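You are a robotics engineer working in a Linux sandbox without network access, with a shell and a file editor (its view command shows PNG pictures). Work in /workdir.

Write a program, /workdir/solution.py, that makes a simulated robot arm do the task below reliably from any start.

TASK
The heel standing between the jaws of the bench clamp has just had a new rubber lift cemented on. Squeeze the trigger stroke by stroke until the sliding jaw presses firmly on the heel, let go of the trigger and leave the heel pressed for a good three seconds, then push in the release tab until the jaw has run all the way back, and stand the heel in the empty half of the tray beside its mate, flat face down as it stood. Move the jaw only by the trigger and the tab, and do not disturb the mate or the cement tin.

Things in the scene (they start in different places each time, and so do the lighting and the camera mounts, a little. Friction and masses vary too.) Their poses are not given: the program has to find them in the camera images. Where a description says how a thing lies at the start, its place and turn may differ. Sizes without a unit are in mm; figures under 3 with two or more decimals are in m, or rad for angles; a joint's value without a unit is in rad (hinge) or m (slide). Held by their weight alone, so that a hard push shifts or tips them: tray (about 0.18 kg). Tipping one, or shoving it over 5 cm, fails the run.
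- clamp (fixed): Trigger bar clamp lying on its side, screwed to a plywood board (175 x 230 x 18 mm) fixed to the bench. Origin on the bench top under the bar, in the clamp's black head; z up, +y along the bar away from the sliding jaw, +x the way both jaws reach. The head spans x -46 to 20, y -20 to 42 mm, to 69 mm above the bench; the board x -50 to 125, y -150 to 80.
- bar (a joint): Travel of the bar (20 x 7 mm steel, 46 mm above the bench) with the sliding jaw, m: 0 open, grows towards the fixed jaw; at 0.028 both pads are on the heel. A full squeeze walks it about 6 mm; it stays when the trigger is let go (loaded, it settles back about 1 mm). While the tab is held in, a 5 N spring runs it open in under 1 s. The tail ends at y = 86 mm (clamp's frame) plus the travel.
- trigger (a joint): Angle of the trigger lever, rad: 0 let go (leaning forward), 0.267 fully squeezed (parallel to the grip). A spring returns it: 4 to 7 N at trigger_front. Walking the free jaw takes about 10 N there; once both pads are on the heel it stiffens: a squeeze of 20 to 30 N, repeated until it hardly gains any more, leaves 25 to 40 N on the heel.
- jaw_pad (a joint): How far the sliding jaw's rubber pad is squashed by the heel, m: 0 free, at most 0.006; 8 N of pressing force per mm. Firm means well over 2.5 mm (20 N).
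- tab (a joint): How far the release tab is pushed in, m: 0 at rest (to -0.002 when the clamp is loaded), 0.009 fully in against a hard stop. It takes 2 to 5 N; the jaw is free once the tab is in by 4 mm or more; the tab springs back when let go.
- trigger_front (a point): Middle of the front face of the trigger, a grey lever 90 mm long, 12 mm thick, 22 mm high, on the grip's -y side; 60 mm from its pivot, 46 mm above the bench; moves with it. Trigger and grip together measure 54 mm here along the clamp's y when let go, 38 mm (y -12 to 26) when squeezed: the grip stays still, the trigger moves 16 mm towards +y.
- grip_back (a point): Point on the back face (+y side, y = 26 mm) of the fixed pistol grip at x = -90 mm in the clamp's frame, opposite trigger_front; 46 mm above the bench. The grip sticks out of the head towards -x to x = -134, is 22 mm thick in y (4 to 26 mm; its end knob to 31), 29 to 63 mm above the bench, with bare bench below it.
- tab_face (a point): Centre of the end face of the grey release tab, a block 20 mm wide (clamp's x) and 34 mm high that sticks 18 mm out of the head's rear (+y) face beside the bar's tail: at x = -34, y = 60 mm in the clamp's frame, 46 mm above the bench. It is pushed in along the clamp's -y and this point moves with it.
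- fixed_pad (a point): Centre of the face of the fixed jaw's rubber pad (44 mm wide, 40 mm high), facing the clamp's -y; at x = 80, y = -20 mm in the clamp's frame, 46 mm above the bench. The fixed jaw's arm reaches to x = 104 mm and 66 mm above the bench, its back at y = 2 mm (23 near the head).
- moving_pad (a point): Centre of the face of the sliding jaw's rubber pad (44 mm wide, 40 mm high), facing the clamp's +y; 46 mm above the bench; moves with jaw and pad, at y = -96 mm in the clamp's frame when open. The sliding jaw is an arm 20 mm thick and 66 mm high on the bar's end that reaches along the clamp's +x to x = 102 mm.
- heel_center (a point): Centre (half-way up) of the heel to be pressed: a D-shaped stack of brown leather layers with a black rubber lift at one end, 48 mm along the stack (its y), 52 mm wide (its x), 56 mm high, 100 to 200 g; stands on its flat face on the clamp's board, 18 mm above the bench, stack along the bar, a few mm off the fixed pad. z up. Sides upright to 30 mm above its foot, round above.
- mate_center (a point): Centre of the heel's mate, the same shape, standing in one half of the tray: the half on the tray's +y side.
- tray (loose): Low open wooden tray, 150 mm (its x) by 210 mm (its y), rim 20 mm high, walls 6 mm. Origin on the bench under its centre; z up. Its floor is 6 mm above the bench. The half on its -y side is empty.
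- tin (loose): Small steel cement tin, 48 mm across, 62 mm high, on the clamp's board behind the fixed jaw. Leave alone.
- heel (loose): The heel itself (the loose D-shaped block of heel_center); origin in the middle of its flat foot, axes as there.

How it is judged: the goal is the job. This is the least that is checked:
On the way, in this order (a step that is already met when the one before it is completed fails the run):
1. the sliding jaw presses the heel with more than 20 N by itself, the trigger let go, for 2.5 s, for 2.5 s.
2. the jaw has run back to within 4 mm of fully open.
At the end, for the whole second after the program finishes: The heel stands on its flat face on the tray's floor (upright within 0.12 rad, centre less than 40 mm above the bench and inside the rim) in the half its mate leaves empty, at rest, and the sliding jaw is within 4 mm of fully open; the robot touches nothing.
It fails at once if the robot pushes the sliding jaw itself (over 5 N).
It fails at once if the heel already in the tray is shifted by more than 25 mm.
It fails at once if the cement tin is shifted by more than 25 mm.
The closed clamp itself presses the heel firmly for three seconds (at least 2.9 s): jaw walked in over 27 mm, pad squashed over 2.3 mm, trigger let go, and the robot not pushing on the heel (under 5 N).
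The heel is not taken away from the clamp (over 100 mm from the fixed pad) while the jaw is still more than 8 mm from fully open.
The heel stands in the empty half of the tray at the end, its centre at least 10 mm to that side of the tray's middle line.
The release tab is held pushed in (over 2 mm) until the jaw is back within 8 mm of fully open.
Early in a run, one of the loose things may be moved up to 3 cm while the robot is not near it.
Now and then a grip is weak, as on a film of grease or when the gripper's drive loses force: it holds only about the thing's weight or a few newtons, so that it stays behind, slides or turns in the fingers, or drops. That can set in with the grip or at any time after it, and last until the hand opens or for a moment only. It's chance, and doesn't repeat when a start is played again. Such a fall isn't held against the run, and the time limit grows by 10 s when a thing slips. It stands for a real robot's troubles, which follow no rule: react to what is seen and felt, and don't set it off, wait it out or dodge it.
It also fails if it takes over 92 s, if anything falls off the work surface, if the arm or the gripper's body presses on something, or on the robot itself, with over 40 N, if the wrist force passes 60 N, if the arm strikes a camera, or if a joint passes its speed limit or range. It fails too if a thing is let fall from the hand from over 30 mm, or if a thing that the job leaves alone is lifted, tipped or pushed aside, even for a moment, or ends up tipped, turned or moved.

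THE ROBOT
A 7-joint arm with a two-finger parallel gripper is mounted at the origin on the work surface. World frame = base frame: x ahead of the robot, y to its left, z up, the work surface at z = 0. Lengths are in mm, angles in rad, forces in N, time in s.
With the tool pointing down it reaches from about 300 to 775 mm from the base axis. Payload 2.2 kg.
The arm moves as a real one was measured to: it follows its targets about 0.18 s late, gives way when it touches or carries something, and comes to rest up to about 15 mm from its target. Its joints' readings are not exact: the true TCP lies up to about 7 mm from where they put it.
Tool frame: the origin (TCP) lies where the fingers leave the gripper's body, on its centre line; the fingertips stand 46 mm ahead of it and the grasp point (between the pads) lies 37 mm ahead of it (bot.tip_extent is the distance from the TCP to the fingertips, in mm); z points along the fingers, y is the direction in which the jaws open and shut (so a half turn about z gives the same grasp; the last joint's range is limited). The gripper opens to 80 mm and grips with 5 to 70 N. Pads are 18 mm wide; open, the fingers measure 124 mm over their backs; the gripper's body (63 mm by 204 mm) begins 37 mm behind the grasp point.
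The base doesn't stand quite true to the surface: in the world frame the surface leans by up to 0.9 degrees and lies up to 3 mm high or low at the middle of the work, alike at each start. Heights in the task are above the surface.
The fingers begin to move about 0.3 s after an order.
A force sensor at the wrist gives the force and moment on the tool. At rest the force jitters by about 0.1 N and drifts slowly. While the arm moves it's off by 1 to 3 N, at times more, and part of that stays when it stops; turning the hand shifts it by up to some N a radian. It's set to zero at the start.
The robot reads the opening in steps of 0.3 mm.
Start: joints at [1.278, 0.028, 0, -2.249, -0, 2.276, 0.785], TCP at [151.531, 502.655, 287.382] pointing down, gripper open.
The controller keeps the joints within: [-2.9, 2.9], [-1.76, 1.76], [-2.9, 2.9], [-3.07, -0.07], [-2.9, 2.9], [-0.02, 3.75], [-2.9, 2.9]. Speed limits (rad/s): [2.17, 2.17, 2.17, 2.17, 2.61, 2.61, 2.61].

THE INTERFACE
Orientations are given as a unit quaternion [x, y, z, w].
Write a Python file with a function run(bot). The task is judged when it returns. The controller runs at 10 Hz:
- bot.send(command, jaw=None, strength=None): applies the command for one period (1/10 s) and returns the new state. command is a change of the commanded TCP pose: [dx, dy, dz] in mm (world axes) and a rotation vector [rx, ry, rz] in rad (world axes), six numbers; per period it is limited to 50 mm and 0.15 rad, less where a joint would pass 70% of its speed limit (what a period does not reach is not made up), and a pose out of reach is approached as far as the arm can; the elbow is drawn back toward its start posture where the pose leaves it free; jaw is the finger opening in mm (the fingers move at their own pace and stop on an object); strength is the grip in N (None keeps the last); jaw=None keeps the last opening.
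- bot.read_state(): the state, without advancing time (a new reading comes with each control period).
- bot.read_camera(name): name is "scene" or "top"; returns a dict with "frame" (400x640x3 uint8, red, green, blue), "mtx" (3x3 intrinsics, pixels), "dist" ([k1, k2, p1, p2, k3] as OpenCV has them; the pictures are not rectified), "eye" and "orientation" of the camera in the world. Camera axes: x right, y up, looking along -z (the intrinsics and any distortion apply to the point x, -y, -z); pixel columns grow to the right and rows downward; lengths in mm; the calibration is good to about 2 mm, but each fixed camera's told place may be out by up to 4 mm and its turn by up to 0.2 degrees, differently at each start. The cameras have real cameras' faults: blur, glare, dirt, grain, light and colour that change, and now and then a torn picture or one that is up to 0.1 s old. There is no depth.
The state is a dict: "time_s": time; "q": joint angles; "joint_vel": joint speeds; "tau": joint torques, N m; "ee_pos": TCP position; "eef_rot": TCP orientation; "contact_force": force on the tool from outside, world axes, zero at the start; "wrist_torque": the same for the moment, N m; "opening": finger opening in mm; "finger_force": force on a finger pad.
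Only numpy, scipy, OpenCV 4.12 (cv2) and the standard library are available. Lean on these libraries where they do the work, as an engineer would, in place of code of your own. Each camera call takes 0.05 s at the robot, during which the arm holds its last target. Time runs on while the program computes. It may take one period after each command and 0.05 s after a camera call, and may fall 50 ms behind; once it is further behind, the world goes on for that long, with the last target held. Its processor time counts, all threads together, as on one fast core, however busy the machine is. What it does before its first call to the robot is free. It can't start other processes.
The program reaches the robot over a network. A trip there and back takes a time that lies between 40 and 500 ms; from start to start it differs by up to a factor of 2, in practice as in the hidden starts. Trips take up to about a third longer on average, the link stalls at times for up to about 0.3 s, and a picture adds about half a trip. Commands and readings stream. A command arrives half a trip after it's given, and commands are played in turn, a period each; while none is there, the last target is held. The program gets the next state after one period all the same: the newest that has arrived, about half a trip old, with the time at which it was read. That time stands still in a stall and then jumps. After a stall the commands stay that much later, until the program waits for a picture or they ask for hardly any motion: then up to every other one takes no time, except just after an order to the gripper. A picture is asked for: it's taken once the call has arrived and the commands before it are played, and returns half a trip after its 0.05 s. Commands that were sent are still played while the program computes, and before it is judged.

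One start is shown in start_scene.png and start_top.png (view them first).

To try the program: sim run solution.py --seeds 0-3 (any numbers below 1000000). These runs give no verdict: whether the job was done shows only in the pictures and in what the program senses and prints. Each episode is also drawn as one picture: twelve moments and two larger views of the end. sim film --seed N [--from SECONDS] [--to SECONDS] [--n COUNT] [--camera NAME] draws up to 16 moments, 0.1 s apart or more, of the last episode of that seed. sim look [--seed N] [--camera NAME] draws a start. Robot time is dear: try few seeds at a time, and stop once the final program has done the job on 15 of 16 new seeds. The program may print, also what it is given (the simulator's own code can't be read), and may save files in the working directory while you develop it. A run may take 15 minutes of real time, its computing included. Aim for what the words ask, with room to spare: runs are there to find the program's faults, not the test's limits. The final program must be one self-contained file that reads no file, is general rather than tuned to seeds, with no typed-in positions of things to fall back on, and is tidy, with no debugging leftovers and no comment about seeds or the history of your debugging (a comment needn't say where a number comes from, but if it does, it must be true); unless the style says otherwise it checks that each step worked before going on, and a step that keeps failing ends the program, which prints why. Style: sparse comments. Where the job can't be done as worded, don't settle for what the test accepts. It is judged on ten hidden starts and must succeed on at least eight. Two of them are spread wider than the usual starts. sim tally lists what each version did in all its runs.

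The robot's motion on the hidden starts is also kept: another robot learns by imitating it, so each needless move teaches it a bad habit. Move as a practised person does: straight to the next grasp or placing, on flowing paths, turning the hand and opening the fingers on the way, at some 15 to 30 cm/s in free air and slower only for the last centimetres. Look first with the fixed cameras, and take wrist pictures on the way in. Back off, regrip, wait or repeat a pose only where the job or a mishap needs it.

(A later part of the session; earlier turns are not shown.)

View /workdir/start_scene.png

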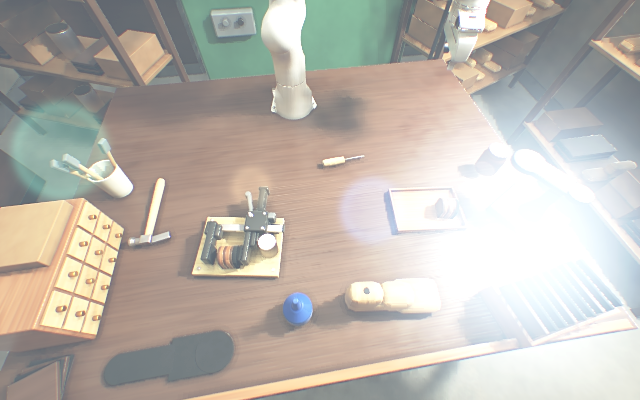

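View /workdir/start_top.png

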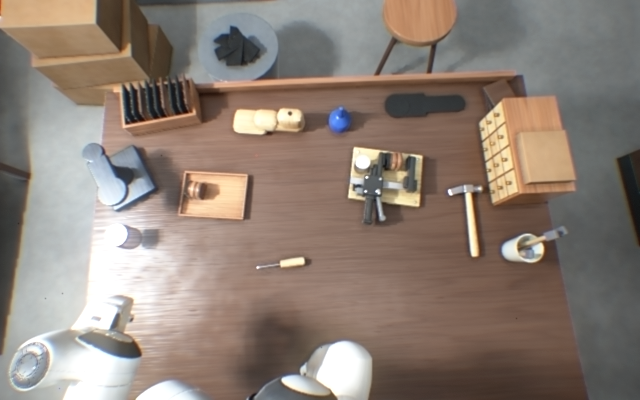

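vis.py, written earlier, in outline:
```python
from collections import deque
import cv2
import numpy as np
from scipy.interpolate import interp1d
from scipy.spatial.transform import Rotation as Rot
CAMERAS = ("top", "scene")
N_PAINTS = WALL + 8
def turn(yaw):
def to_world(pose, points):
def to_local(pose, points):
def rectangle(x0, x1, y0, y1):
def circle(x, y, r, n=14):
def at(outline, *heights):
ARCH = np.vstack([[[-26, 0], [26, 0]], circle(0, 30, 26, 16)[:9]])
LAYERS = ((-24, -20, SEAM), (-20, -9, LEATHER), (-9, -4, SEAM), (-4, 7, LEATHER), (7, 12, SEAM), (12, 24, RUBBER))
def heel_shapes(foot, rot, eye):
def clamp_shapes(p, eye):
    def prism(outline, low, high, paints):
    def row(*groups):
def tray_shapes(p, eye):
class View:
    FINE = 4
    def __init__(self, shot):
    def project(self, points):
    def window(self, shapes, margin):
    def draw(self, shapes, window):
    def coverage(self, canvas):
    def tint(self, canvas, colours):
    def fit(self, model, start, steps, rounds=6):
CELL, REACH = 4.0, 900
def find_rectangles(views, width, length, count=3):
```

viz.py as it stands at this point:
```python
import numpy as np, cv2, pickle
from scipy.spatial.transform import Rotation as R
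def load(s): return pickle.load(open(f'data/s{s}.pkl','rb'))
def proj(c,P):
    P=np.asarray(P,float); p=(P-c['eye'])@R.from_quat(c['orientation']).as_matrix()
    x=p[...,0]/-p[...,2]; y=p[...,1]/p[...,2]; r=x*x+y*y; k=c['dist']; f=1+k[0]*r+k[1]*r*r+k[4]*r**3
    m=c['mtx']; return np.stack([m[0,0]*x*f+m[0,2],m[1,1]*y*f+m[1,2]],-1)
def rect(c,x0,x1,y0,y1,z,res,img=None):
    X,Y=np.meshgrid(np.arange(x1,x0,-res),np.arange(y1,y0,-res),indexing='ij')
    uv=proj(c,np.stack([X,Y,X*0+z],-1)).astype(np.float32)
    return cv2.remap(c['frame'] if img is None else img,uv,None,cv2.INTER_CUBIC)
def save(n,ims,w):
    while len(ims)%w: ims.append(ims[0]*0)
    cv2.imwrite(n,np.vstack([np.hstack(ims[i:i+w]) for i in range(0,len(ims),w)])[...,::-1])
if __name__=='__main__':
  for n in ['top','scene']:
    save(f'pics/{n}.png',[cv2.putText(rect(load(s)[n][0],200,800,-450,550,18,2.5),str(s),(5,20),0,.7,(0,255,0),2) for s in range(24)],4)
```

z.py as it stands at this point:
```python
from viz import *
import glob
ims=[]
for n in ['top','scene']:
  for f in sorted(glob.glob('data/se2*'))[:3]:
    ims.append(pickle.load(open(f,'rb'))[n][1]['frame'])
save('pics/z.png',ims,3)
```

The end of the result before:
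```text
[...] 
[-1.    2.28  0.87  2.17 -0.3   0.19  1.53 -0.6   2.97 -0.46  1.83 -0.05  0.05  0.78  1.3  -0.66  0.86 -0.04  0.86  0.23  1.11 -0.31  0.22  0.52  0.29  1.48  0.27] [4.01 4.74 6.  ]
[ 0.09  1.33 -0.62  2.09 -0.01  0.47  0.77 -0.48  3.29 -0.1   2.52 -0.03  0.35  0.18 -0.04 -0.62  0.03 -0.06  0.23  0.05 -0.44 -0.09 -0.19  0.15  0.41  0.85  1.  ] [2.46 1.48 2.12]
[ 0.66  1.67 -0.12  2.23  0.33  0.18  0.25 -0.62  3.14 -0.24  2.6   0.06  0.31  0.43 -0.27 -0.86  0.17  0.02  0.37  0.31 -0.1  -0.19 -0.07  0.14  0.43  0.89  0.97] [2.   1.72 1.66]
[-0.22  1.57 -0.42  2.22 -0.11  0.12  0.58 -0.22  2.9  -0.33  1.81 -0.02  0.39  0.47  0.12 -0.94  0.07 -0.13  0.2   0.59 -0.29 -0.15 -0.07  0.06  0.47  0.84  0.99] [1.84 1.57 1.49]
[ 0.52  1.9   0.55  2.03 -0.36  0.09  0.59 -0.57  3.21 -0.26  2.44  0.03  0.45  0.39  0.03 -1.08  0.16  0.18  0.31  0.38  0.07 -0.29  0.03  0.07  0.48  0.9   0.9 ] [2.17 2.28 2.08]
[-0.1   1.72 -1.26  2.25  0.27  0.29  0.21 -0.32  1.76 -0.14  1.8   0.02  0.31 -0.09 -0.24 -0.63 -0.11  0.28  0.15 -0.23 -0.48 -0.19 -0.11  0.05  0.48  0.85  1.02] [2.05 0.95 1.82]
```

```bash
cd /workdir; cat > z.py <<'E'
from vis import *; from viz import load,save; import pickle
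res=pickle.load(open('res.pkl','rb'));ims=[]
np.set_printoptions(precision=2,suppress=True,linewidth=200)
for k,n in enumerate(CAMERAS):
  prof=[]
  for s in range(24):
    d=load(s)[n];v=View(d[0]);p=res[s][0][k]
    X,Y=np.meshgrid(np.arange(140,20,-.6),np.arange(10,-110,-.6),indexing='ij')
    uv=v.project(to_world(p,np.dstack([X,Y,X*0+60]))).astype(np.float32)
    if s<18: ims.append(cv2.remap(d[0]['frame'],uv,None,cv2.INTER_CUBIC))
    f=lambda P:cv2.remap(v.image,v.project(to_world(p,np.array(P,float)[None])).astype(np.float32),None,cv2.INTER_LINEAR)[0]
    wood=f([[x,-140,18] for x in range(-20,100,10)]+[[115,y,18] for y in range(10,50,5)]);wood=np.percentile(wood,70,0)
    prof.append(f([[80,p[5]+y,74] for y in range(-26,27,3)])/wood)
  print(np.c_[range(-26,27,3),np.median(prof,0),np.std(prof,0)])
save('pics/z.png',ims,9)
E
python3 z.py
```

View /workdir/pics/z.png

```text
[[-26.     0.51   0.48   0.47   0.17   0.17   0.17]
 [-23.     0.59   0.49   0.47   0.12   0.11   0.1 ]
 [-20.     0.7    0.59   0.56   0.13   0.12   0.1 ]
 [-17.     0.81   0.69   0.68   0.14   0.13   0.12]
 [-14.     0.81   0.69   0.68   0.15   0.15   0.15]
 [-11.     0.74   0.61   0.58   0.16   0.16   0.16]
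 [ -8.     0.64   0.51   0.47   0.15   0.14   0.13]
 [ -5.     0.71   0.55   0.52   0.14   0.13   0.11]
 [ -2.     0.79   0.66   0.65   0.13   0.13   0.11]
 [  1.     0.81   0.69   0.71   0.13   0.14   0.12]
 [  4.     0.75   0.67   0.69   0.15   0.15   0.14]
 [  7.     0.64   0.53   0.54   0.15   0.14   0.14]
 [ 10.     0.54   0.48   0.49   0.14   0.13   0.13]
 [ 13.     0.44   0.38   0.39   0.12   0.12   0.12]
 [ 16.     0.34   0.31   0.34   0.11   0.11   0.11]
 [ 19.     0.32   0.33   0.37   0.13   0.12   0.12]
 [ 22.     0.34   0.36   0.43   0.18   0.17   0.17]
 [ 25.     0.3    0.33   0.4    0.23   0.22   0.22]]
[[-26.     0.54   0.42   0.43   0.23   0.24   0.24]
 [-23.     0.68   0.49   0.46   0.12   0.11   0.13]
 [-20.     0.83   0.61   0.53   0.14   0.14   0.16]
 [-17.     0.98   0.76   0.66   0.13   0.14   0.16]
 [-14.     1.     0.83   0.74   0.12   0.15   0.19]
 [-11.     0.84   0.67   0.62   0.12   0.12   0.14]
 [ -8.     0.67   0.48   0.49   0.1    0.09   0.12]
 [ -5.     0.79   0.58   0.53   0.13   0.14   0.17]
 [ -2.     0.97   0.78   0.66   0.12   0.13   0.15]
 [  1.     0.99   0.79   0.68   0.12   0.13   0.15]
 [  4.     1.     0.85   0.77   0.13   0.17   0.22]
 [  7.     0.72   0.56   0.56   0.1    0.1    0.12]
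 [ 10.     0.65   0.53   0.52   0.09   0.09   0.13]
 [ 13.     0.51   0.42   0.47   0.11   0.1    0.11]
 [ 16.     0.34   0.34   0.39   0.06   0.07   0.1 ]
 [ 19.     0.33   0.35   0.4    0.06   0.1    0.13]
 [ 22.     0.34   0.37   0.43   0.07   0.09   0.13]
 [ 25.     0.34   0.32   0.36   0.11   0.1    0.15]]
```

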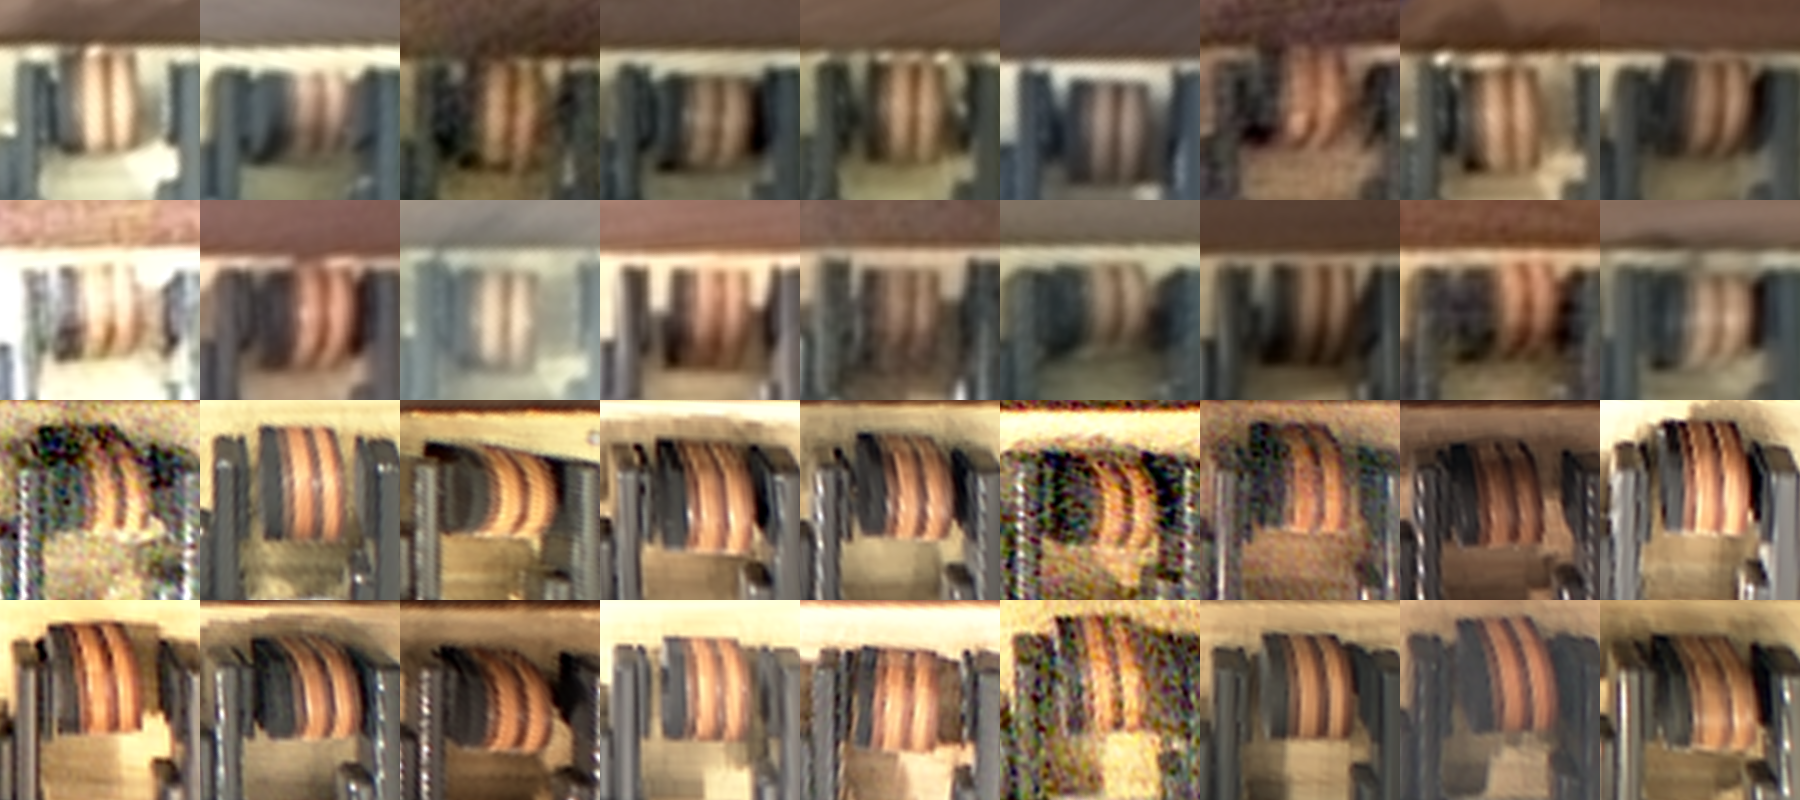

